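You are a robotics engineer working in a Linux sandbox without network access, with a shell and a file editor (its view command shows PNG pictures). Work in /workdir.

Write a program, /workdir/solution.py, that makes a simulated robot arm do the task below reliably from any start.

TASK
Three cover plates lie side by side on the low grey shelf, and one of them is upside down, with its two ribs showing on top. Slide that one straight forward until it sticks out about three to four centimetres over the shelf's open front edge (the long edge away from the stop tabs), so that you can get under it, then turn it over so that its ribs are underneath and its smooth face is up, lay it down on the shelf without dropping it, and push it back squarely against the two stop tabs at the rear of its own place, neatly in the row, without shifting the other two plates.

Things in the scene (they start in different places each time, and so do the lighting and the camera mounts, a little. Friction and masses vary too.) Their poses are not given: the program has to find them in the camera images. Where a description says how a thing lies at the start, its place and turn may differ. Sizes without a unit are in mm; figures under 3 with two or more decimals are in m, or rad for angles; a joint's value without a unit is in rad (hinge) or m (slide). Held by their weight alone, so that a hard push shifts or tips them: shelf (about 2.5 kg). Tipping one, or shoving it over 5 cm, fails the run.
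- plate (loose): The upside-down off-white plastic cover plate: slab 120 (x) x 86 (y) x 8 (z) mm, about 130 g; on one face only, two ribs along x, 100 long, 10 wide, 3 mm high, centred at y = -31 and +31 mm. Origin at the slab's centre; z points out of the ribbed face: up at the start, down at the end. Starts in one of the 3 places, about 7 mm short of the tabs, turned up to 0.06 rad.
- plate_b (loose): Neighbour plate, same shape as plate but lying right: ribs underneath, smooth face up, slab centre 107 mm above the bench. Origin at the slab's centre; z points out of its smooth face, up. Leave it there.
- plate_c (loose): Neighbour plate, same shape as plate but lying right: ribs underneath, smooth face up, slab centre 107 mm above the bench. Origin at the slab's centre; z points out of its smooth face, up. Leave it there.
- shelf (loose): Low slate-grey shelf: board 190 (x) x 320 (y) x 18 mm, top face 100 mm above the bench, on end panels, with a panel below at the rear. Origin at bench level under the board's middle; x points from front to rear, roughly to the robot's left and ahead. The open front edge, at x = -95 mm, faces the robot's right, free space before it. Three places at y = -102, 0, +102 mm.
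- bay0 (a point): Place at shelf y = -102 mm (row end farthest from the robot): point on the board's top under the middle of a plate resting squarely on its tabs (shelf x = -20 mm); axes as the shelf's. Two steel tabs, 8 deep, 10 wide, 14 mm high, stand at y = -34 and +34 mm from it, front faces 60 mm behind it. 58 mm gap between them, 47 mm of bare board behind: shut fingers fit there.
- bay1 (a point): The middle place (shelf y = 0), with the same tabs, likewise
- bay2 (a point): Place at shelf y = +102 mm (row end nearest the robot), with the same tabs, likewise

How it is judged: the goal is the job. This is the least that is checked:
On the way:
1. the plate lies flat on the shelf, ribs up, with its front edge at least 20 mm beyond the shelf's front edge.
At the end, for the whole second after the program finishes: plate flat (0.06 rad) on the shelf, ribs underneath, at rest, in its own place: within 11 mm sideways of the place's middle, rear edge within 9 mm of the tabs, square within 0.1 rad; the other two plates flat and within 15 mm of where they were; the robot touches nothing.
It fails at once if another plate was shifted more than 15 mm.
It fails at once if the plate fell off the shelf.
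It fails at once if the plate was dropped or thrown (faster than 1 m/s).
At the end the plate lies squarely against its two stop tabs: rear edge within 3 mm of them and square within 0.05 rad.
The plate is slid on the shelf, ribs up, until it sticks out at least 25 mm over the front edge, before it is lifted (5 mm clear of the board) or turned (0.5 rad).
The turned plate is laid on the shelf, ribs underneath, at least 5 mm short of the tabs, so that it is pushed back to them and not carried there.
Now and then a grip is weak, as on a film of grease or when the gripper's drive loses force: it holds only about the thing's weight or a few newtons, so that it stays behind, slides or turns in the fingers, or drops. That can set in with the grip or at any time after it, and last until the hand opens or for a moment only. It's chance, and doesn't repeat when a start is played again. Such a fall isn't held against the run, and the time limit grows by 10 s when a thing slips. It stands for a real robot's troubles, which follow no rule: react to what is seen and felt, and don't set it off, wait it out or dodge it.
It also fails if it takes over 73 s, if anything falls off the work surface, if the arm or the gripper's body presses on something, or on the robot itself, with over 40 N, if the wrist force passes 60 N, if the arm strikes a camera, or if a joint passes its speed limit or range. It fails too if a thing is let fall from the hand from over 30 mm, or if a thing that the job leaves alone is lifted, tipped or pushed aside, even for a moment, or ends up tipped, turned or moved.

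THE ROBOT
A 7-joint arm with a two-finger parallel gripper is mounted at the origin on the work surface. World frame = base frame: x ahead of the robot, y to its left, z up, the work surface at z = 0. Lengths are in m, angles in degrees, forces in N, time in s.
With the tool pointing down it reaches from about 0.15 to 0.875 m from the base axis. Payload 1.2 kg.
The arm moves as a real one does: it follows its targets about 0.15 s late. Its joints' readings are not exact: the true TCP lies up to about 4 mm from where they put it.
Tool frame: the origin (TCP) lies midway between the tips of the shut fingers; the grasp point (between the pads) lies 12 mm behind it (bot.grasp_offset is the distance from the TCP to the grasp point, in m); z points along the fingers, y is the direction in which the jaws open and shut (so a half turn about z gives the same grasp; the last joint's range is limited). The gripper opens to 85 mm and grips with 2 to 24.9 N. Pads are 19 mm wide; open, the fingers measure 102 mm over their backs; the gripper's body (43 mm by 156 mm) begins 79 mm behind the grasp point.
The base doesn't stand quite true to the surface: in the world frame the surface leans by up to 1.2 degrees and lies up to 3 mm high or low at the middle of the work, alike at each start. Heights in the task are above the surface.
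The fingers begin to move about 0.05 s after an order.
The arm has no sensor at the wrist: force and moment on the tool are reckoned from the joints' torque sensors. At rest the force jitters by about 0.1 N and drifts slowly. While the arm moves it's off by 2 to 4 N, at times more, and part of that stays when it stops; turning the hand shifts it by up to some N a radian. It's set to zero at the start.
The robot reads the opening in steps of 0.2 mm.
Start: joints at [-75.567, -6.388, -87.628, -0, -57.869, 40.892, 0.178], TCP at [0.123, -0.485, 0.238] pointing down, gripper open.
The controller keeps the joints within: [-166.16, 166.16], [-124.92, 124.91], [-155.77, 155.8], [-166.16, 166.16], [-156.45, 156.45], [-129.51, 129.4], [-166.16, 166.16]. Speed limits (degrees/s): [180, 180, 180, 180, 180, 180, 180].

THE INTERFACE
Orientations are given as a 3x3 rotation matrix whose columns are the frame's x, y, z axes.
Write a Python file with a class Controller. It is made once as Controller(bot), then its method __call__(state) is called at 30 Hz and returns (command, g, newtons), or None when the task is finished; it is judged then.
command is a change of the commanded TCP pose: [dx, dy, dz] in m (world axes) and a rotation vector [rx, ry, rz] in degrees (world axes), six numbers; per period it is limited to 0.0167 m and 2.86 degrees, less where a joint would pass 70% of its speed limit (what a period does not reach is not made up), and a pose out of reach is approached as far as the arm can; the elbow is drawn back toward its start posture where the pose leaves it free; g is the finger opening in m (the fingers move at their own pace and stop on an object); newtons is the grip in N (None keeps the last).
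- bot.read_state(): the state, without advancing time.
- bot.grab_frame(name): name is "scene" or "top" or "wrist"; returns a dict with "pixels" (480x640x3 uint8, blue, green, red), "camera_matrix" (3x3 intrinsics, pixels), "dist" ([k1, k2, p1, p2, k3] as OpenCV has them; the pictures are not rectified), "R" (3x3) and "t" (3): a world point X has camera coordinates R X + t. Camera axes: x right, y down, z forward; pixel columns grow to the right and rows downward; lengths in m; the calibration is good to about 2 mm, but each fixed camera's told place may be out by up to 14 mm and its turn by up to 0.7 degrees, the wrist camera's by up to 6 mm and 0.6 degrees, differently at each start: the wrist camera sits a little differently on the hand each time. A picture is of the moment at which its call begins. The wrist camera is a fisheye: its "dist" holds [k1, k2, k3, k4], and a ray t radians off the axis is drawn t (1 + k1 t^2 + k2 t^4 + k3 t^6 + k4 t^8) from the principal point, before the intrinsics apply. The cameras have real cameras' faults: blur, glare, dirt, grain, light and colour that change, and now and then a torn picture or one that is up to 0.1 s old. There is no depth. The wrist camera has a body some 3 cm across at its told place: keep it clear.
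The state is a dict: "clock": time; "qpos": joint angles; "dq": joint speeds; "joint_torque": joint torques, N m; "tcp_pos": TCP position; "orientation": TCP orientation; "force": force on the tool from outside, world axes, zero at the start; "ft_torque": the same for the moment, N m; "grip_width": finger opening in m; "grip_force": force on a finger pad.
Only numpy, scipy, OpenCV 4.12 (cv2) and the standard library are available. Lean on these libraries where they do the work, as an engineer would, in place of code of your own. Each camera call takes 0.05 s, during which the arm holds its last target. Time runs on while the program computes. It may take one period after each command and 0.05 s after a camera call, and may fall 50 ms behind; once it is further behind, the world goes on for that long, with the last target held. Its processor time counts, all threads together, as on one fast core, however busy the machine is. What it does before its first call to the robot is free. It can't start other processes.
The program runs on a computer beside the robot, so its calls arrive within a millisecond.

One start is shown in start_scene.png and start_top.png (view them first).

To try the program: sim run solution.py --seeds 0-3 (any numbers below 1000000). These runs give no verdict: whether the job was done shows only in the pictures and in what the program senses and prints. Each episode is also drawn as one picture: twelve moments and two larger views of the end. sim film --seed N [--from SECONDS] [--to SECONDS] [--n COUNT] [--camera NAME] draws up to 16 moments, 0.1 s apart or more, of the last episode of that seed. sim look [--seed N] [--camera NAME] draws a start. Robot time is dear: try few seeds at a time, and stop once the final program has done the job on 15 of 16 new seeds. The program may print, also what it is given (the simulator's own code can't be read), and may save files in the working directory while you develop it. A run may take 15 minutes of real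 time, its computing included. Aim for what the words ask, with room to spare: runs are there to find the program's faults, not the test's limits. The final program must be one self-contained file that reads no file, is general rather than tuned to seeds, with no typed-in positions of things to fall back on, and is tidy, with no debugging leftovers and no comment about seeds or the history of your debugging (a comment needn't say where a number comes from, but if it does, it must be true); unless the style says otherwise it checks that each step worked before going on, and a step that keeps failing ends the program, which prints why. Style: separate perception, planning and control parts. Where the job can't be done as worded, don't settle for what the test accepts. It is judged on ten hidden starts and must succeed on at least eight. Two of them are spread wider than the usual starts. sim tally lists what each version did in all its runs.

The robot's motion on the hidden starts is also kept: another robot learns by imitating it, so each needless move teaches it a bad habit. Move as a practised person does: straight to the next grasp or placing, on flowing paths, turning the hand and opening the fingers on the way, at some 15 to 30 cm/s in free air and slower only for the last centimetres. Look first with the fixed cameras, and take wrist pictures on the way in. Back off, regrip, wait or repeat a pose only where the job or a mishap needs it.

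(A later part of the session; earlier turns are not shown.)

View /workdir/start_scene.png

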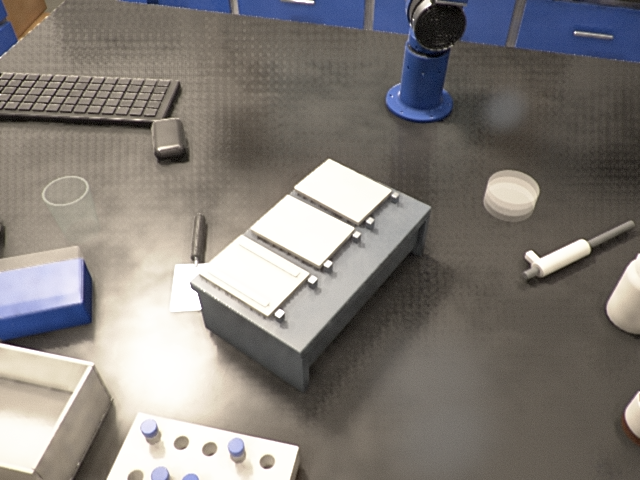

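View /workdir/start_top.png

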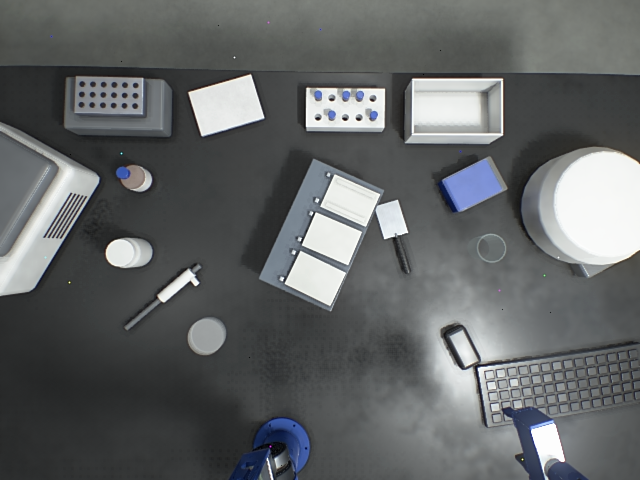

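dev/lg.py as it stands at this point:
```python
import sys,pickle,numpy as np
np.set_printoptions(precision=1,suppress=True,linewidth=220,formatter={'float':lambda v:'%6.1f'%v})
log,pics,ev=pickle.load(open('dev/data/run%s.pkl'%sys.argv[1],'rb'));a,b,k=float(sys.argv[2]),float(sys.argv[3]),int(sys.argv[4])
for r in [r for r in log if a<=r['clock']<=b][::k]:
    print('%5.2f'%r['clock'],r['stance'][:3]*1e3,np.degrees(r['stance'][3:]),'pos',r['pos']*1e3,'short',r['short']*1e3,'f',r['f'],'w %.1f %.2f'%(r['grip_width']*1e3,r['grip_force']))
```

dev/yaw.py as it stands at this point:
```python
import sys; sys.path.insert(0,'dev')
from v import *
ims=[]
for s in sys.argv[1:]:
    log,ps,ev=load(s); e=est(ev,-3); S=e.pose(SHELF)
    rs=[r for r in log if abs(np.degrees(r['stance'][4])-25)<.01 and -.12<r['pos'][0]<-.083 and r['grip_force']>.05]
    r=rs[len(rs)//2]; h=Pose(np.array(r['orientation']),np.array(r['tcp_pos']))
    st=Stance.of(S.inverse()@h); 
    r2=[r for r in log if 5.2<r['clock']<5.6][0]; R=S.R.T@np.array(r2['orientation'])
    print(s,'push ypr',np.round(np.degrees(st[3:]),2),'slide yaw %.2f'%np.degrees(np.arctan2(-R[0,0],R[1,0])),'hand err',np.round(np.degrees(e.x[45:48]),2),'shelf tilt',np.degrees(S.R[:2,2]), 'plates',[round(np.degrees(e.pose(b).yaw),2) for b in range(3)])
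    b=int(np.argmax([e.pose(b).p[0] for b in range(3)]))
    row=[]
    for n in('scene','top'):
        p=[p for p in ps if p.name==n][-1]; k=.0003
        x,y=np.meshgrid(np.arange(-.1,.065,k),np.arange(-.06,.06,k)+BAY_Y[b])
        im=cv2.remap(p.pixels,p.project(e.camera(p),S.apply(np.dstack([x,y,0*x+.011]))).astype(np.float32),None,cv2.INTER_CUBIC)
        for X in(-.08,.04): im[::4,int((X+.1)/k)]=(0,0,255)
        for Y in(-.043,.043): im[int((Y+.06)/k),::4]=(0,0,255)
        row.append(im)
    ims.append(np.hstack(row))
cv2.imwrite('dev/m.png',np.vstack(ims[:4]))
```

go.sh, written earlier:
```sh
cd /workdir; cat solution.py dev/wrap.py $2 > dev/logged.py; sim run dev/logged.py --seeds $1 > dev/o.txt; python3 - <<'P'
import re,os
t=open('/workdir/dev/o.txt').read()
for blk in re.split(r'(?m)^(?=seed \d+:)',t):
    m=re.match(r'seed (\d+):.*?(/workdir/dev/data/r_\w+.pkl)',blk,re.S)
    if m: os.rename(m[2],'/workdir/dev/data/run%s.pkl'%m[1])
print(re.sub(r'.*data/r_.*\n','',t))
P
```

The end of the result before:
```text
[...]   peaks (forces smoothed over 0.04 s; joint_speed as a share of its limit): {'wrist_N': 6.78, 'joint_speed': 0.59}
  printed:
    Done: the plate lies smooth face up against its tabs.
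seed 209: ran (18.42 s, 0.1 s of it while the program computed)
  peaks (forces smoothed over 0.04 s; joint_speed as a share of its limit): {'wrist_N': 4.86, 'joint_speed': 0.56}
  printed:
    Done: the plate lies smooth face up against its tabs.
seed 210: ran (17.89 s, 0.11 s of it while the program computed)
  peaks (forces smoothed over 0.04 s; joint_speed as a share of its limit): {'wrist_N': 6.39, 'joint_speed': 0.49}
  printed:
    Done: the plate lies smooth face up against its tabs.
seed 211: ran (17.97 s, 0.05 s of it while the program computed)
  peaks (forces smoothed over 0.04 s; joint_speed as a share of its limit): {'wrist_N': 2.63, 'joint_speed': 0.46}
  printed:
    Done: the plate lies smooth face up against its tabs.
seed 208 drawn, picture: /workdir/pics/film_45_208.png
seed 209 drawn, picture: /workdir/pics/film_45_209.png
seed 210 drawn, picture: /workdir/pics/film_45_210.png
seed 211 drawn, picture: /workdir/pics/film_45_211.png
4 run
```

```bash
cd /workdir && cat > dev/sheet.py <<'E'
import sys,glob,cv2,numpy as np
rows=[]
for s in sys.argv[1:]:
    im=cv2.imread(sorted(glob.glob('pics/film_*_%s.png'%s))[-1])
    f=lambda r,c:cv2.resize(im[225*r:225*r+225,300*c:300*c+300],(440,330),interpolation=cv2.INTER_CUBIC)
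    top=cv2.resize(im[675+110:675+330,600+150:600+443],(440,330),interpolation=cv2.INTER_CUBIC)
    r=np.hstack([f(0,0),f(1,2),f(2,3),top]); cv2.putText(r,s,(5,320),0,.8,(0,255,255),2); rows.append(r)
cv2.imwrite('dev/m.png',np.vstack(rows))
E
python3 dev/sheet.py 208 209 210 211
```

View /workdir/dev/m.png

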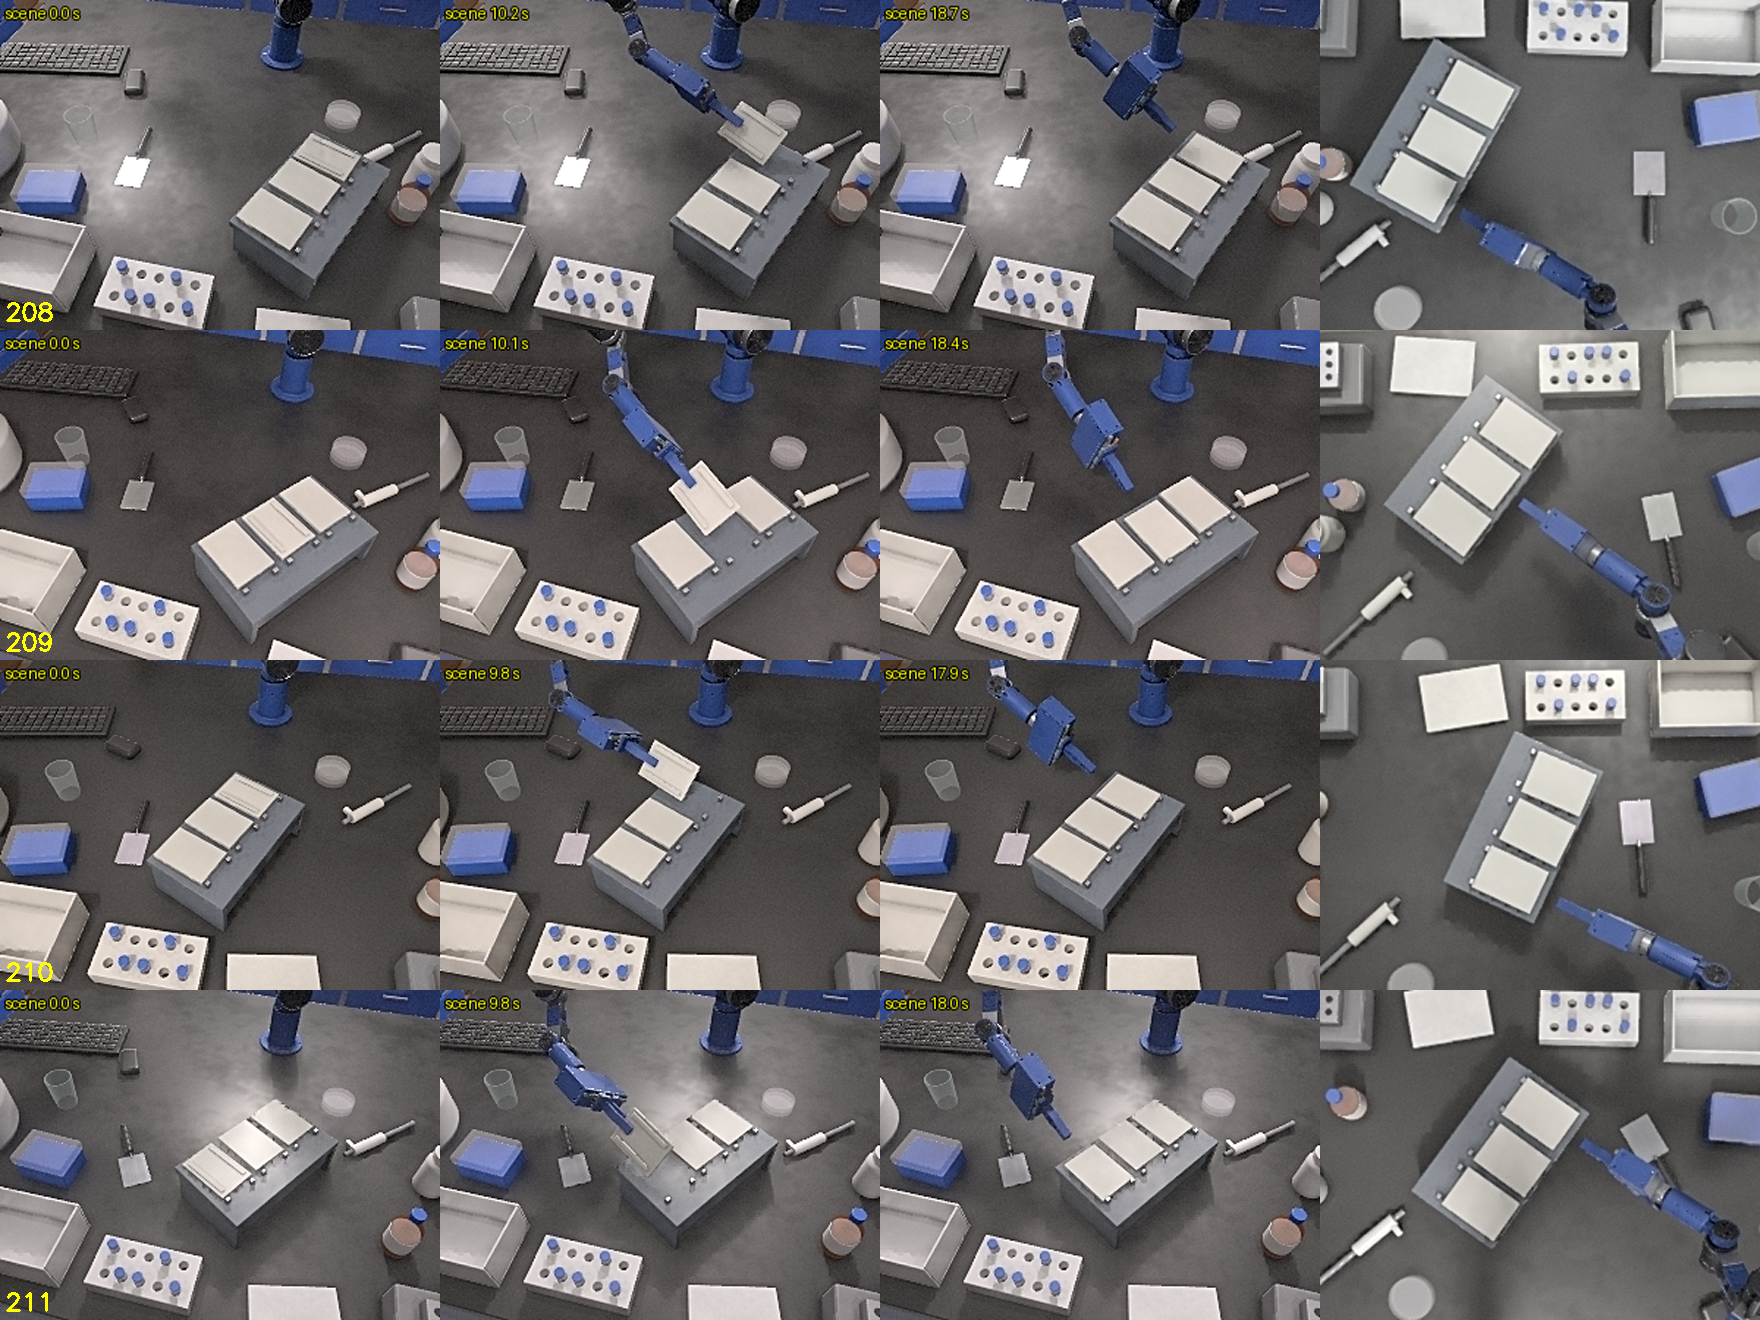

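```bash
cd /workdir && sim run solution.py --seeds 212-215 && python3 dev/sheet.py 212 213 214 215
```

View /workdir/dev/m.png

```text
seed 212: ran (17.67 s, 0.08 s of it while the program computed)
  peaks (forces smoothed over 0.04 s; joint_speed as a share of its limit): {'wrist_N': 3.19, 'joint_speed': 0.46}
  printed:
    Done: the plate lies smooth face up against its tabs.
seed 213: ran (18.26 s, 0.11 s of it while the program computed)
  peaks (forces smoothed over 0.04 s; joint_speed as a share of its limit): {'wrist_N': 5.94, 'joint_speed': 0.58}
  printed:
    Done: the plate lies smooth face up against its tabs.
seed 214: ran (18.87 s, 0.06 s of it while the program computed)
  peaks (forces smoothed over 0.04 s; joint_speed as a share of its limit): {'wrist_N': 4.68, 'joint_speed': 0.56}
  printed:
    Done: the plate lies smooth face up against its tabs.
seed 215: ran (17.48 s, 0.07 s of it while the program computed)
  peaks (forces smoothed over 0.04 s; joint_speed as a share of its limit): {'wrist_N': 3.18, 'joint_speed': 0.46}
  printed:
    Done: the plate lies smooth face up against its tabs.
seed 212 drawn, picture: /workdir/pics/film_49_212.png
seed 213 drawn, picture: /workdir/pics/film_49_213.png
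seed 214 drawn, picture: /workdir/pics/film_49_214.png
seed 215 drawn, picture: /workdir/pics/film_49_215.png
4 run
```

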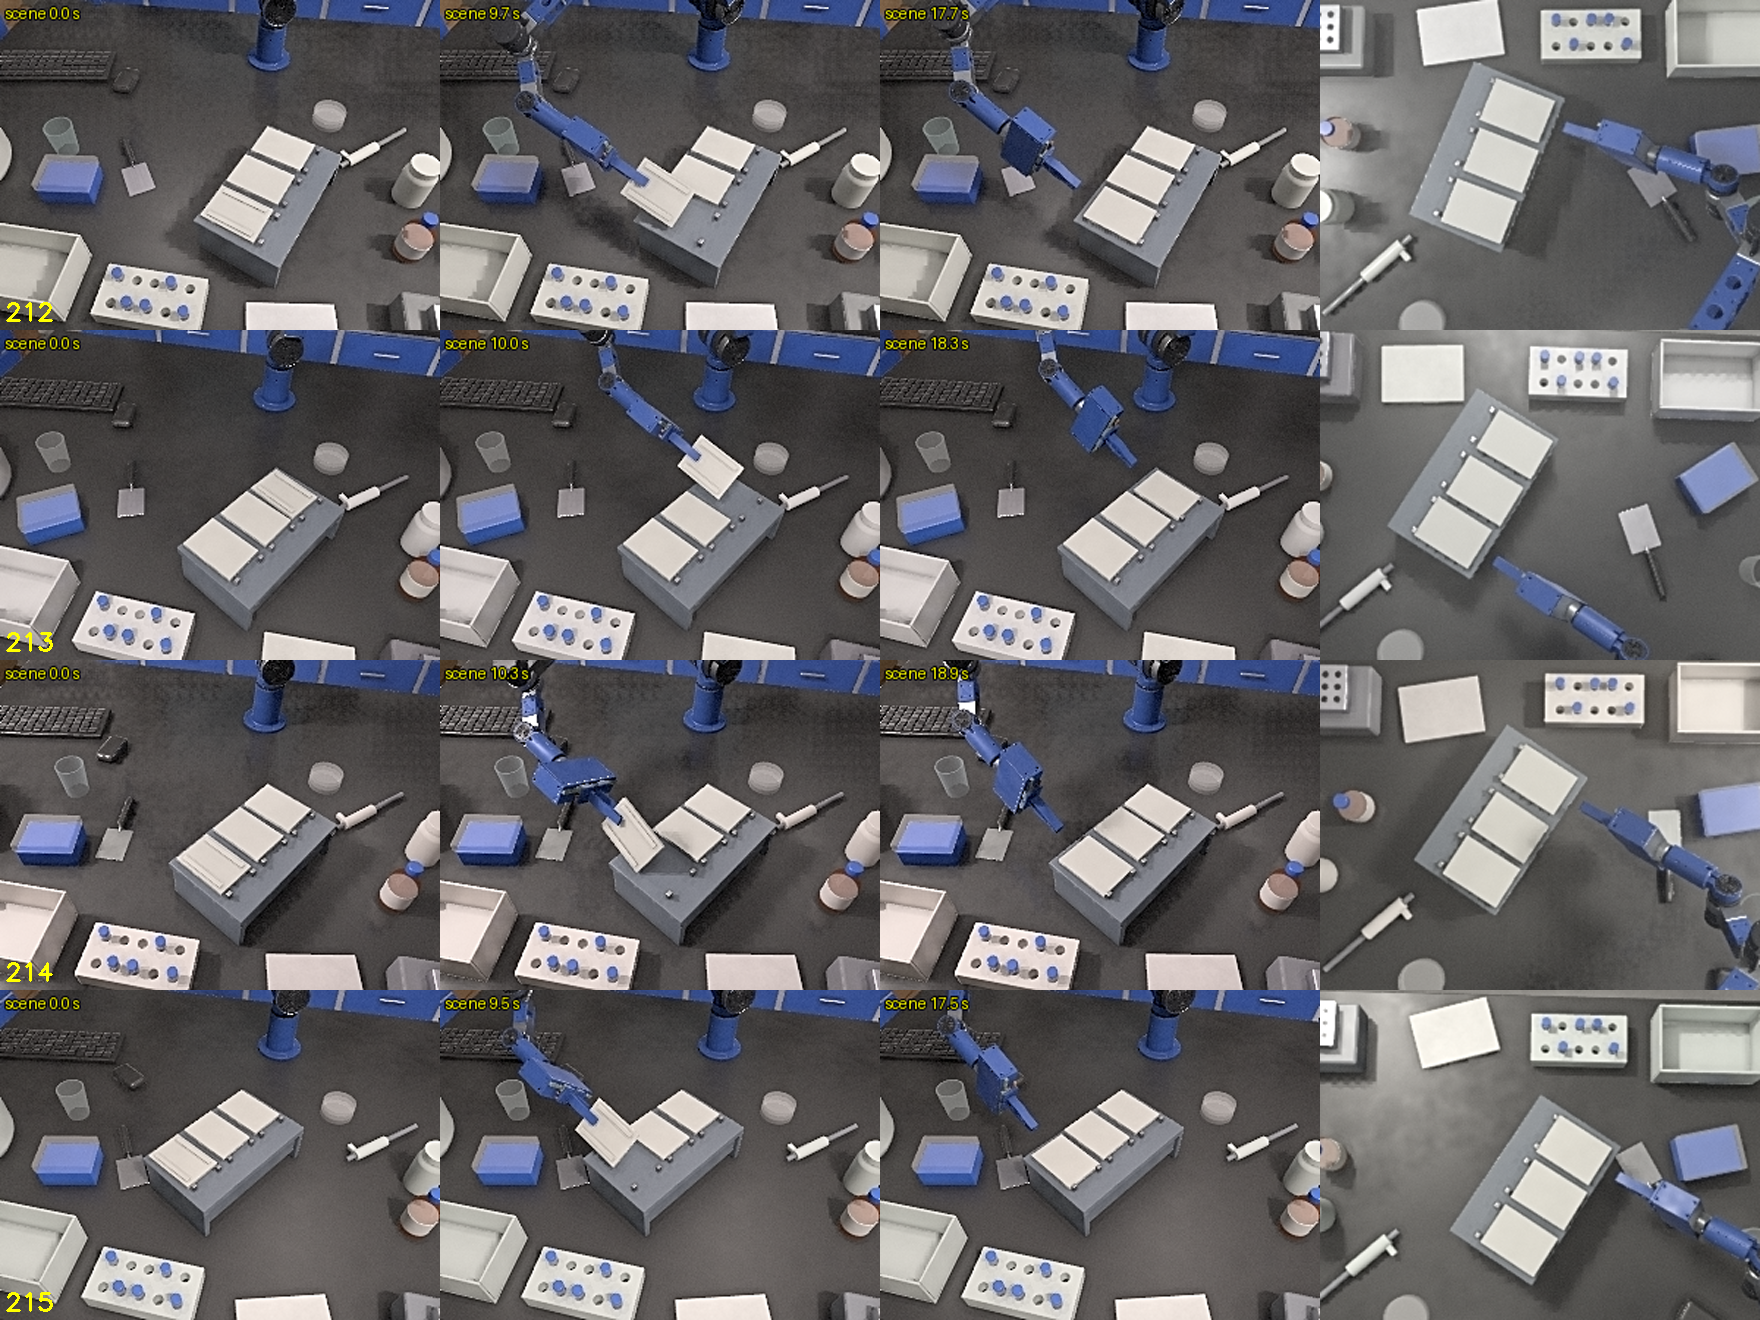

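```bash
cd /workdir && sim run solution.py --seeds 216-219 && python3 dev/sheet.py 216 217 218 219; sim tally | tail -5
```

View /workdir/dev/m.png

```text
seed 216: ran (18.09 s, 0.14 s of it while the program computed)
  peaks (forces smoothed over 0.04 s; joint_speed as a share of its limit): {'wrist_N': 4.96, 'joint_speed': 0.46}
  printed:
    Done: the plate lies smooth face up against its tabs.
seed 217: ran (21.74 s, 0.12 s of it while the program computed)
  peaks (forces smoothed over 0.04 s; joint_speed as a share of its limit): {'wrist_N': 7.63, 'joint_speed': 0.45}
  printed:
    Done: the plate lies smooth face up against its tabs.
seed 218: ran (17.69 s, 0.17 s of it while the program computed)
  peaks (forces smoothed over 0.04 s; joint_speed as a share of its limit): {'wrist_N': 3.08, 'joint_speed': 0.52}
  printed:
    Done: the plate lies smooth face up against its tabs.
seed 219: ran (17.93 s, 0.05 s of it while the program computed)
  peaks (forces smoothed over 0.04 s; joint_speed as a share of its limit): {'wrist_N': 4.84, 'joint_speed': 0.49}
  printed:
    Done: the plate lies smooth face up against its tabs.
seed 216 drawn, picture: /workdir/pics/film_53_216.png
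seed 217 drawn, picture: /workdir/pics/film_53_217.png
seed 218 drawn, picture: /workdir/pics/film_53_218.png
seed 219 drawn, picture: /workdir/pics/film_53_219.png
4 run
version 11, dev/logged.py: 3 runs, on seeds 3,6,8; peak wrist force 8 N, highest fall 14 mm, largest shift of a thing to be left alone 0 mm
version 12, dev/logged.py: 2 runs, on seeds 1,113; peak wrist force 7 N, highest fall 0 mm, largest shift of a thing to be left alone 0 mm
version 13, dev/logged.py: 4 runs, on seeds 200-203; peak wrist force 7 N, highest fall 0 mm, largest shift of a thing to be left alone 0 mm
version 14, dev/logged.py: 4 runs, on seeds 204-207; peak wrist force 8 N, highest fall 0 mm, largest shift of a thing to be left alone 0 mm
version 15, solution.py as it stands: 12 runs, on seeds 208-219; peak wrist force 8 N, highest fall 0 mm, largest shift of a thing to be left alone 2 mm
```

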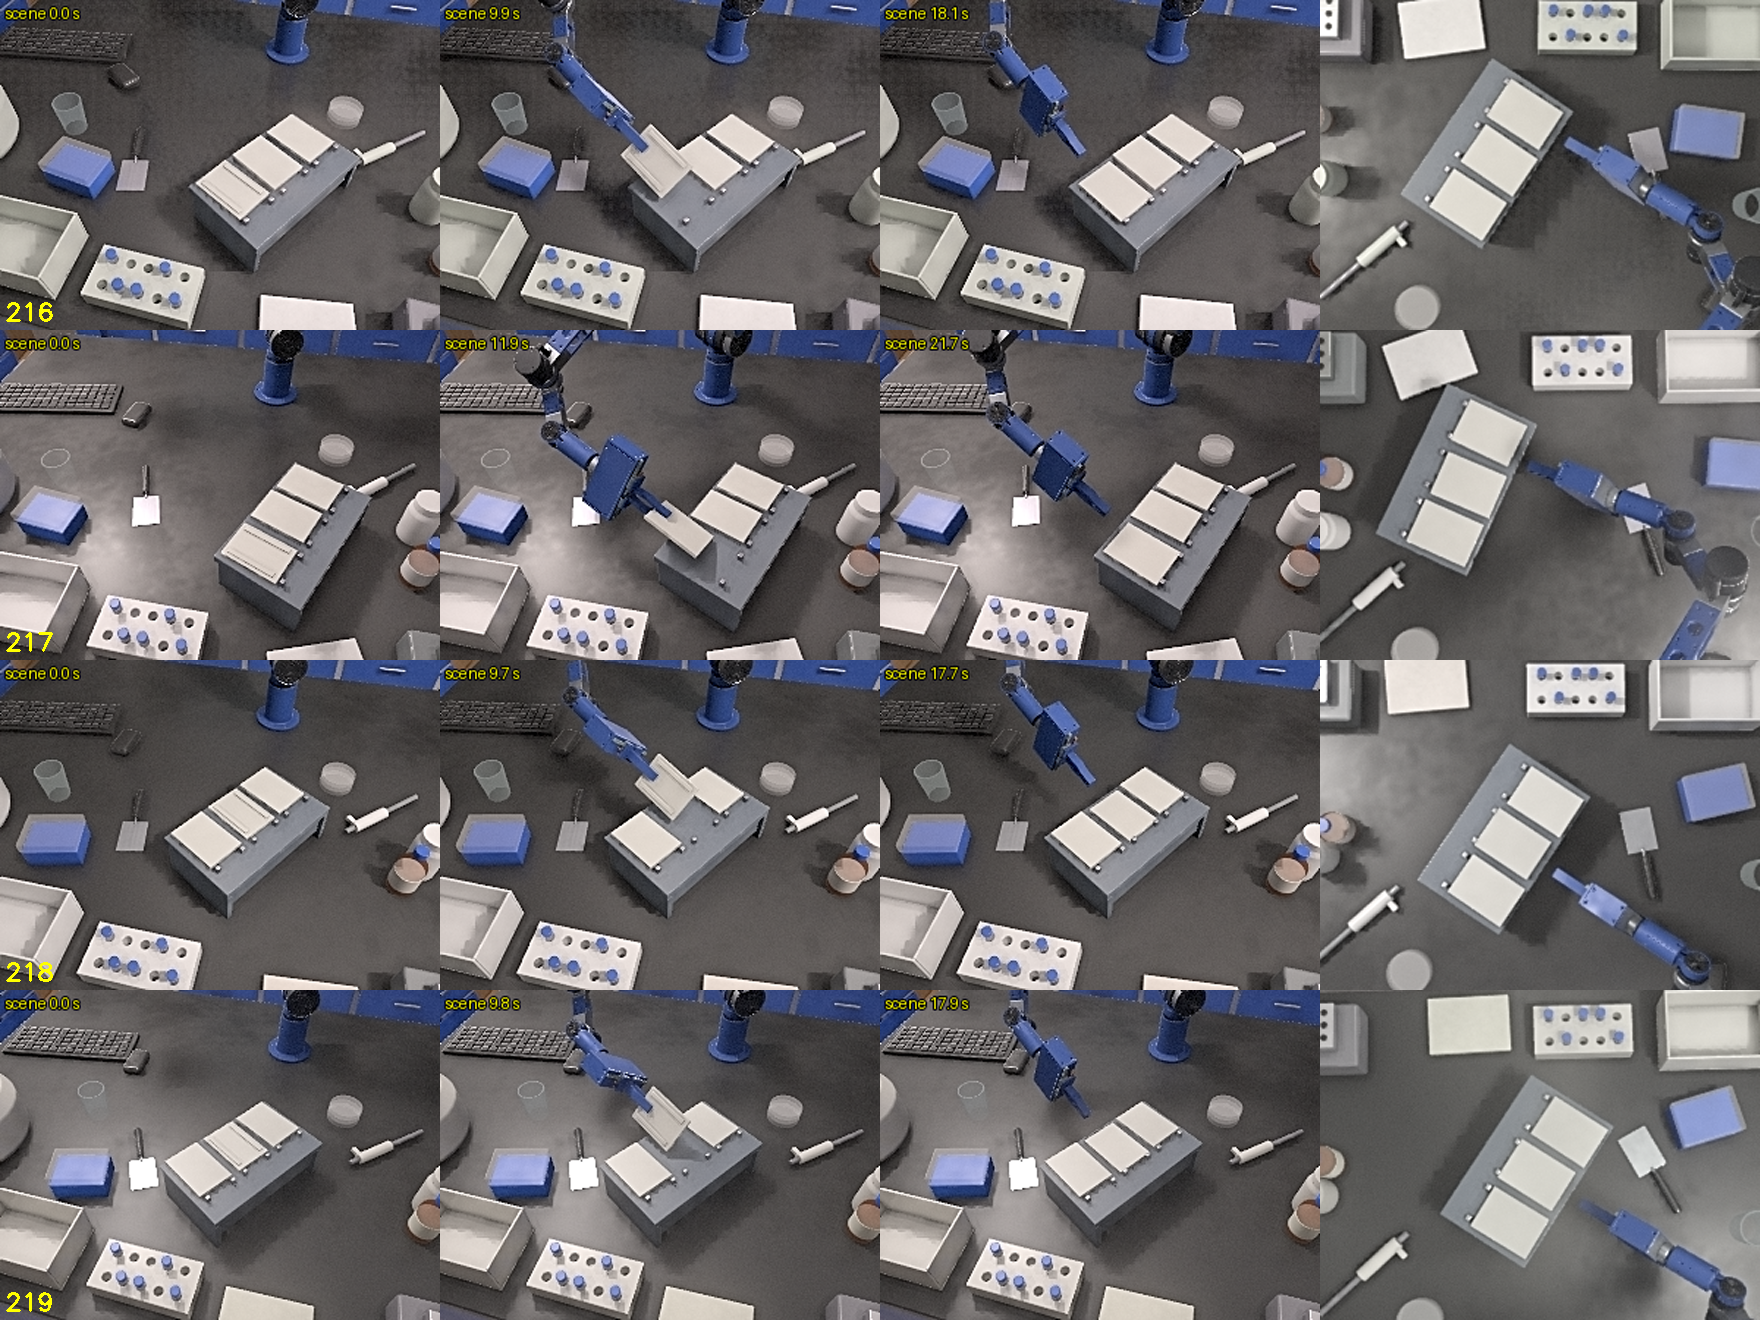

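```bash
cd /workdir && sim film --seed 217 --from 11.5 --to 21 --n 16 --camera top; sim film --seed 217 --from 11.5 --to 21 --n 16 --camera scene
```

View /workdir/pics/film_53_217.png

```text
picture: /workdir/pics/part_2_217.png
picture: /workdir/pics/part_3_217.png
```

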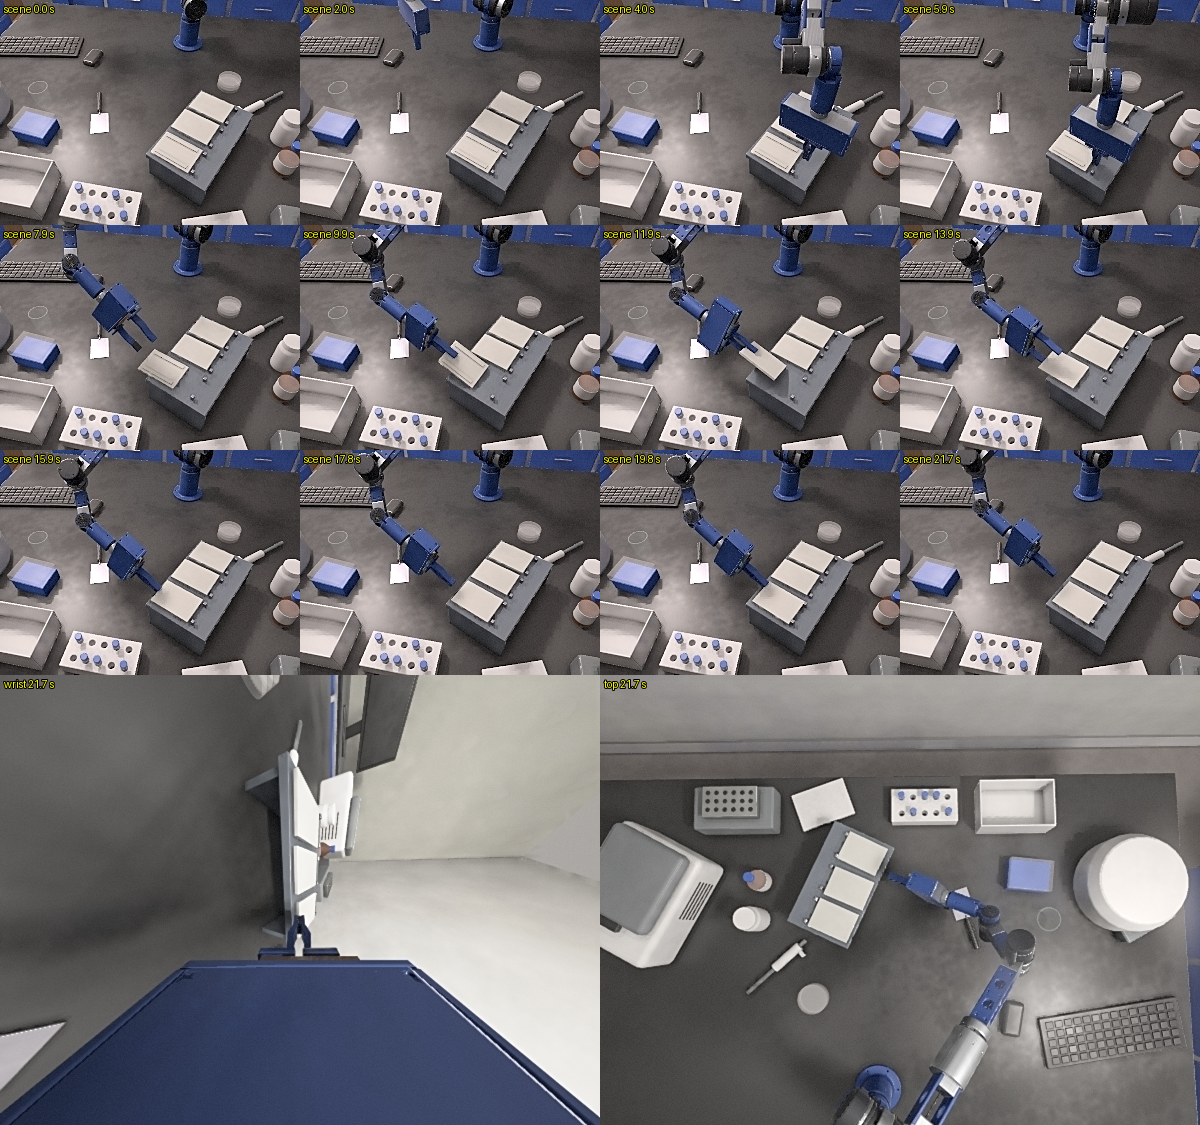

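```bash
cd /workdir && bash dev/go.sh 217; python3 dev/lg.py 217 15 21.5 2; python3 dev/yaw.py 217; sim tally | tail -2
```

View /workdir/pics/part_2_217.png

```text
seed 217: ran (21.75 s, 0.08 s of it while the program computed)
  peaks (forces smoothed over 0.04 s; joint_speed as a share of its limit): {'wrist_N': 7.56, 'joint_speed': 0.45}
  printed:
     0.00 shelf [606.1 108.9  99.5] 64.9 bay 0 [7.2 0.4 0. ] [-6.1 -1.8  4.   1.5] [-8.5  3.   7.1  1.5] [-7.1  1.8  7.1  0.8]
     5.35 feel True [  51.2 -103.8    2.6]
     6.55 plate True [-52.   -0.9   4.    0.4] overhang 37.0
     9.50 grasp None w 7.9 f 24.8 [ 0.4  1.4 -2.3] [ 2.2  1.1 -1.1] [-38.9  26.6 -94.4  68.2 -52.6  40.  -33. ]
    12.50 plate True [-51.4   1.7  30.   -0.2] overhang 33.4
    14.23 plate True [-51.2  -0.4   7.    0.8] overhang 36.2
          side [-0.2, -0.5] False
    15.80 feel True [ -88.4 -102.7   10.4]
    16.37 plate True [-10.7  -0.1   7.    0.1] overhang -4.3
    17.33 feel True [ -87.2 -101.6   10.1]
    17.90 plate True [-5.5 -0.   7.   0.2] overhang -9.5
    19.63 feel True [-80.  -76.9  10.1]
    20.20 plate True [-0.4 -1.6  7.  -0.8] overhang -14.6
    Done: the plate lies smooth face up against its tabs.
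    20.20 end [-0.3 -1.6  7.  -0.9] [-8.3  3.1  7.2  1.7] [-6.7  1.9  7.3  0.9] shelf [605.9  93.1 103. ]
seed 217 drawn, picture: /workdir/pics/film_54_217.png
1 run

15.00 [-121.4 -103.2   12.0] [   0.0   25.0  180.0] pos [-132.0 -103.0   12.2] short [  -0.8   -0.2   -0.2] f [   0.8   -1.5   -0.3] w 0.4 0.00
15.07 [-117.1 -103.2   12.0] [   0.0   25.0  180.0] pos [-128.0 -102.8   10.8] short [  -0.0   -0.4    1.2] f [   1.1   -2.0    1.3] w 0.4 0.07
15.13 [-112.9 -103.2   12.0] [   0.0   25.0  180.0] pos [-123.6 -102.4   10.3] short [   0.1   -0.7    1.7] f [   0.4   -2.3    1.5] w 0.4 0.29
15.20 [-108.9 -103.2   12.0] [   0.0   25.0  180.0] pos [-119.2 -102.5   10.3] short [   0.1   -0.7    1.7] f [   1.2   -1.8    1.5] w 0.4 0.32
15.27 [-105.0 -103.2   12.0] [   0.0   25.0  180.0] pos [-115.1 -102.6   10.3] short [   0.2   -0.6    1.7] f [   1.7   -3.0    1.5] w 0.4 0.36
15.33 [-101.3 -103.2   12.0] [   0.0   25.0  180.0] pos [-111.0 -102.6   10.3] short [   0.2   -0.5    1.7] f [   1.1   -3.4    2.4] w 0.4 0.42
15.40 [ -97.8 -103.2   12.0] [   0.0   25.0  180.0] pos [-107.1 -102.7   10.3] short [   0.3   -0.5    1.7] f [   0.8   -1.5    2.0] w 0.4 0.46
15.47 [ -94.6 -103.2   12.0] [   0.0   25.0  180.0] pos [-103.3 -102.7   10.3] short [   0.3   -0.5    1.7] f [   0.1   -2.3    1.7] w 0.4 0.52
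15.53 [ -91.7 -103.2   12.0] [   0.0   25.0  180.0] pos [ -99.8 -102.7   10.3] short [   0.3   -0.5    1.7] f [   2.0   -1.8    1.7] w 0.4 0.56
15.60 [ -89.2 -103.2   12.0] [   0.0   25.0  180.0] pos [ -96.4 -102.7   10.3] short [   0.3   -0.5    1.7] f [   1.1   -1.8    1.7] w 0.4 0.60
15.67 [ -87.1 -103.2   12.0] [   0.0   25.0  180.0] pos [ -93.4 -102.7   10.3] short [   0.3   -0.5    1.7] f [   0.5   -0.7    3.3] w 0.4 0.67
15.73 [ -86.0 -103.2   12.0] [   0.0   25.0  180.0] pos [ -90.7 -102.7   10.4] short [   0.3   -0.5    1.6] f [   0.9   -1.4    3.0] w 0.4 0.70
15.80 [ -88.7 -103.2   12.1] [   0.0   25.0  180.0] pos [ -88.4 -102.7   10.4] short [   0.3   -0.5    1.6] f [   0.6   -1.6    2.9] w 0.4 0.74
15.87 [ -91.1 -103.2   13.3] [   0.0   25.0  180.0] pos [ -86.9 -102.5   10.4] short [   0.6   -0.6    1.6] f [   1.1   -1.8    2.8] w 0.4 0.72
15.93 [ -95.9 -103.2   15.5] [   0.0   25.0  180.0] pos [ -87.2 -102.5   10.3] short [   1.4   -0.6    1.7] f [   1.5   -1.2    2.7] w 0.4 0.57
16.00 [-103.2 -103.2   18.9] [   0.0   25.0  180.0] pos [ -88.9 -102.4   10.4] short [  -0.8   -0.7    2.2] f [   1.7   -1.7    0.5] w 0.4 0.25
16.07 [-112.2 -103.2   23.1] [   0.0   25.0  180.0] pos [ -92.9 -101.4   10.6] short [  -0.4   -1.8    3.7] f [   3.3   -2.1   -0.7] w 0.4 0.00
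16.13 [-120.0 -103.2   26.8] [   0.0   25.0  180.0] pos [ -99.0 -100.1   12.5] short [  -0.5   -3.1    4.7] f [   2.9    0.3   -0.2] w 0.4 0.00
16.20 [-125.5 -103.2   29.3] [   0.0   25.0  180.0] pos [-106.8 -100.6   16.3] short [  -1.0   -2.6    4.8] f [   1.8   -2.2    2.6] w 0.4 0.00
16.27 [-128.5 -103.2   30.7] [   0.0   25.0  180.0] pos [-115.0 -101.7   20.6] short [  -1.6   -1.5    4.6] f [   1.8   -1.4    1.3] w 0.4 0.00
16.33 [-129.2 -103.2   31.0] [   0.0   25.0  180.0] pos [-122.1 -102.5   24.3] short [  -1.0   -0.7    3.9] f [   2.5   -1.5    2.0] w 0.4 0.00
16.50 [-128.1 -103.1   30.1] [   0.0   25.0  180.0] pos [-132.4 -104.7   28.0] short [   3.3    1.5    3.0] f [   0.8   -2.3    1.4] w 0.4 0.00
16.57 [-125.1 -103.0   27.6] [   0.0   25.0  180.0] pos [-131.2 -103.3   28.6] short [   2.2    0.1    2.2] f [   0.2   -1.6    1.8] w 0.4 0.00
16.63 [-120.3 -102.8   23.5] [   0.0   25.0  180.0] pos [-129.2 -102.6   28.5] short [   0.5   -0.5    2.1] f [   0.1   -0.2    0.1] w 0.4 0.00
16.70 [-115.3 -102.6   19.4] [   0.0   25.0  180.0] pos [-126.6 -102.9   27.9] short [  -0.2   -0.2    1.1] f [   0.4   -2.3    2.6] w 0.4 0.00
16.77 [-110.3 -102.4   15.6] [   0.0   25.0  180.0] pos [-122.7 -104.2   26.9] short [   0.0    1.3   -1.4] f [   0.6   -3.3    3.0] w 0.4 0.00
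16.83 [-105.3 -102.3   12.6] [   0.0   25.0  180.0] pos [-117.8 -103.9   23.2] short [   0.2    1.2   -1.8] f [   1.6   -1.5   -0.3] w 0.4 0.00
16.90 [-100.4 -102.2   12.0] [   0.0   25.0  180.0] pos [-111.9 -102.9   18.6] short [  -0.7    0.4   -1.2] f [   1.8   -2.9    0.1] w 0.4 0.00
16.97 [ -96.2 -102.2   12.0] [   0.0   25.0  180.0] pos [-105.9 -101.5   14.9] short [  -1.8   -0.8   -1.0] f [   1.1   -2.0    2.5] w 0.4 0.00
17.03 [ -92.4 -102.2   12.0] [   0.0   25.0  180.0] pos [-101.6 -101.7   12.2] short [  -1.1   -0.6   -0.1] f [   1.8   -1.7   -0.9] w 0.4 0.00
17.10 [ -89.3 -102.2   12.0] [   0.0   25.0  180.0] pos [ -97.2 -101.3   11.3] short [  -0.9   -0.9    0.7] f [   1.0   -2.0    0.1] w 0.4 0.00
17.17 [ -87.1 -102.2   12.0] [   0.0   25.0  180.0] pos [ -93.5 -101.5   10.7] short [  -0.6   -0.8    1.3] f [   0.3   -3.6    0.2] w 0.4 0.00
17.23 [ -86.0 -102.2   12.0] [   0.0   25.0  180.0] pos [ -90.5 -101.5   10.2] short [  -0.2   -0.7    1.8] f [   1.3   -1.0    0.3] w 0.4 0.24
17.30 [ -85.3 -102.2   12.0] [   0.0   25.0  180.0] pos [ -88.1 -101.6   10.1] short [   0.1   -0.7    1.9] f [   0.3   -1.7    0.2] w 0.4 0.36
17.37 [ -88.4 -102.2   12.6] [   0.0   25.0  180.0] pos [ -86.6 -101.6   10.1] short [   0.4   -0.6    1.9] f [   1.5   -1.2    1.0] w 0.4 0.54
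17.43 [ -92.1 -102.2   14.3] [   0.0   25.0  180.0] pos [ -86.3 -101.6   10.1] short [   0.7   -0.6    1.9] f [   1.1   -0.6    0.6] w 0.4 0.24
17.50 [ -98.1 -102.2   17.1] [   0.0   25.0  180.0] pos [ -87.2 -101.9    9.8] short [  -0.4   -0.3    2.4] f [   1.8   -0.9    0.5] w 0.4 0.00
17.57 [-106.5 -102.2   21.0] [   0.0   25.0  180.0] pos [ -90.0 -101.4    9.7] short [  -0.1   -0.9    3.7] f [   1.5   -2.5    0.7] w 0.4 0.00
17.63 [-115.3 -102.2   25.1] [   0.0   25.0  180.0] pos [ -94.7  -99.7   10.4] short [  -0.3   -2.5    5.2] f [   3.0   -1.3    1.2] w 0.4 0.00
17.70 [-121.9 -102.2   28.2] [   0.0   25.0  180.0] pos [-101.6  -99.1   13.3] short [  -0.6   -3.1    5.7] f [   1.4   -2.3   -0.6] w 0.4 0.00
17.77 [-126.1 -102.2   30.1] [   0.0   25.0  180.0] pos [-109.9 -100.1   17.6] short [  -1.3   -2.1    5.6] f [   1.0   -1.5   -0.2] w 0.4 0.00
17.83 [-127.9 -102.2   31.0] [   0.0   25.0  180.0] pos [-117.5 -101.1   22.0] short [  -1.5   -1.2    4.9] f [   3.3   -2.1    0.7] w 0.4 0.00
17.90 [-127.7 -101.8   30.7] [   0.0   25.0  180.0] pos [-124.0 -102.0   25.3] short [  -0.4   -0.3    4.1] f [   2.1   -1.9    1.0] w 0.4 0.00
18.07 [-126.3 -100.2   29.5] [   0.0   25.0  180.0] pos [-130.7 -102.7   28.5] short [   2.8    0.6    2.5] f [   1.4   -0.6    0.8] w 0.4 0.00
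18.13 [-123.4  -96.7   26.8] [   0.0   25.0  180.0] pos [-129.3 -102.2   28.6] short [   1.5    0.2    2.1] f [  -0.2   -1.7    0.7] w 0.4 0.00
18.20 [-119.6  -92.4   23.5] [   0.0   25.0  180.0] pos [-126.8 -101.3   29.1] short [  -0.4   -0.0    1.2] f [   2.0   -2.5    1.7] w 0.4 0.00
18.27 [-115.9  -88.1   20.3] [   0.0   25.0  180.0] pos [-123.5  -98.4   27.3] short [  -1.5   -0.2    1.0] f [   1.0   -3.3    0.6] w 0.4 0.00
18.33 [-112.1  -84.0   17.2] [   0.0   25.0  180.0] pos [-120.5  -94.4   24.1] short [  -0.9   -0.0    1.0] f [   2.1   -2.3    0.9] w 0.4 0.00
18.40 [-108.3  -80.3   14.3] [   0.0   25.0  180.0] pos [-116.9  -90.0   20.7] short [  -0.8   -0.1    1.1] f [   0.8   -1.2    1.4] w 0.4 0.00
18.47 [-104.0  -77.5   12.2] [   0.0   25.0  180.0] pos [-113.3  -85.8   17.3] short [  -0.7   -0.1    1.4] f [   1.9   -2.0    0.7] w 0.4 0.00
18.53 [ -99.3  -77.2   12.0] [   0.0   25.0  180.0] pos [-109.5  -81.7   14.2] short [  -0.7   -0.3    1.5] f [   1.2   -2.1   -0.0] w 0.4 0.00
18.60 [ -95.2  -77.2   12.0] [   0.0   25.0  180.0] pos [-105.4  -78.5   11.9] short [  -0.8   -0.1    1.1] f [   0.2   -0.8   -0.4] w 0.4 0.00
18.67 [ -91.6  -77.2   12.0] [   0.0   25.0  180.0] pos [-101.1  -77.1   10.8] short [  -0.4   -0.1    1.2] f [   1.0   -0.6    0.3] w 0.4 0.00
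18.73 [ -88.7  -77.2   12.0] [   0.0   25.0  180.0] pos [ -97.1  -76.8   10.4] short [  -0.1   -0.4    1.6] f [   2.9   -1.9    0.7] w 0.4 0.00
18.80 [ -86.6  -77.2   12.0] [   0.0   25.0  180.0] pos [ -93.4  -76.7   10.3] short [   0.2   -0.5    1.7] f [   0.3   -0.7   -0.7] w 0.4 0.00
18.87 [ -85.7  -77.2   12.0] [   0.0   25.0  180.0] pos [ -90.3  -76.7   10.2] short [   0.3   -0.6    1.8] f [   0.7   -0.8    0.7] w 0.4 0.00
18.93 [ -85.0  -77.2   12.0] [   0.0   25.0  180.0] pos [ -87.9  -76.6   10.2] short [   0.4   -0.6    1.8] f [   1.3   -1.6    0.5] w 0.4 0.00
19.00 [ -84.3  -77.2   12.0] [   0.0   25.0  180.0] pos [ -86.5  -76.7   10.1] short [   0.5   -0.6    1.9] f [   1.6   -2.1    1.3] w 0.4 0.00
19.07 [ -83.7  -77.2   12.0] [   0.0   25.0  180.0] pos [ -85.6  -76.7   10.0] short [   0.3   -0.5    2.0] f [   1.1   -1.3    0.8] w 0.4 0.14
19.13 [ -83.0  -77.2   12.0] [   0.0   25.0  180.0] pos [ -84.9  -76.8   10.0] short [   0.2   -0.4    2.0] f [   1.7   -1.4    0.5] w 0.4 0.15
19.20 [ -82.3  -77.2   12.0] [   0.0   25.0  180.0] pos [ -84.2  -76.8   10.0] short [   0.2   -0.4    2.0] f [   1.8   -0.7    1.2] w 0.4 0.16
19.27 [ -81.7  -77.2   12.0] [   0.0   25.0  180.0] pos [ -83.6  -76.9   10.0] short [   0.2   -0.4    2.0] f [   2.0   -1.6    2.4] w 0.4 0.18
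19.33 [ -81.0  -77.2   12.0] [   0.0   25.0  180.0] pos [ -82.9  -76.9   10.0] short [   0.2   -0.4    2.0] f [   1.3   -1.8    2.5] w 0.4 0.19
19.40 [ -80.3  -77.2   12.0] [   0.0   25.0  180.0] pos [ -82.2  -76.8   10.0] short [   0.2   -0.4    2.0] f [   1.5   -1.6    2.3] w 0.4 0.20
19.47 [ -79.7  -77.2   12.0] [   0.0   25.0  180.0] pos [ -81.5  -76.8   10.0] short [   0.2   -0.4    2.0] f [   1.3   -2.2    1.7] w 0.4 0.19
19.53 [ -79.0  -77.2   12.0] [   0.0   25.0  180.0] pos [ -80.8  -76.8   10.0] short [   0.1   -0.4    2.0] f [   0.9   -1.8    2.7] w 0.4 0.20
19.60 [ -78.3  -77.2   12.0] [   0.0   25.0  180.0] pos [ -80.2  -76.8   10.1] short [   0.2   -0.4    1.9] f [   0.2   -2.0    2.5] w 0.4 0.35
19.67 [ -81.2  -77.2   12.6] [   0.0   25.0  180.0] pos [ -80.0  -77.2   10.1] short [   0.7   -0.1    1.9] f [   0.5   -1.3    3.2] w 0.4 0.46
19.73 [ -84.8  -77.2   14.3] [   0.0   25.0  180.0] pos [ -80.0  -77.2   10.1] short [   1.4   -0.0    1.9] f [   0.5   -1.7    2.9] w 0.4 0.41
19.80 [ -90.9  -77.2   17.1] [   0.0   25.0  180.0] pos [ -80.1  -77.2   10.3] short [  -0.3   -0.0    1.9] f [   1.5   -2.1    2.4] w 0.4 0.04
19.87 [ -99.2  -77.2   21.0] [   0.0   25.0  180.0] pos [ -82.1  -75.8   11.2] short [  -0.7   -1.4    2.1] f [   1.7   -0.9    1.7] w 0.4 0.00
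19.93 [-108.0  -77.2   25.1] [   0.0   25.0  180.0] pos [ -86.9  -74.6   12.3] short [  -0.8   -2.6    3.3] f [   2.1   -2.6    0.8] w 0.4 0.00
20.00 [-114.7  -77.2   28.2] [   0.0   25.0  180.0] pos [ -93.9  -74.1   15.2] short [  -1.1   -3.1    3.8] f [   1.9   -1.8    0.6] w 0.4 0.00
20.07 [-118.9  -77.2   30.1] [   0.0   25.0  180.0] pos [-102.2  -75.1   19.2] short [  -1.8   -2.1    4.0] f [   1.4   -1.4    0.3] w 0.4 0.00
20.13 [-120.6  -77.2   31.0] [   0.0   25.0  180.0] pos [-109.8  -76.0   23.1] short [  -2.0   -1.2    3.8] f [   2.4   -1.8    2.6] w 0.4 0.00
20.20 [-120.8  -77.2   31.0] [   0.0   25.0  180.0] pos [-116.3  -76.9   26.0] short [  -0.8   -0.3    3.3] f [   2.2   -0.5    1.2] w 0.4 0.00
217 push ypr [ -0.2  25.  180. ] slide yaw -0.28 hand err [ 0.  -0.1  0.1] shelf tilt [-0.1 -1.1] plates [np.float64(-0.83), np.float64(1.63), np.float64(0.92)]
version 14, dev/logged.py: 5 runs, on seeds 204-207,217; peak wrist force 8 N, highest fall 0 mm, largest shift of a thing to be left alone 0 mm
version 15, solution.py as it stands: 12 runs, on seeds 208-219; peak wrist force 8 N, highest fall 0 mm, largest shift of a thing to be left alone 2 mm
```

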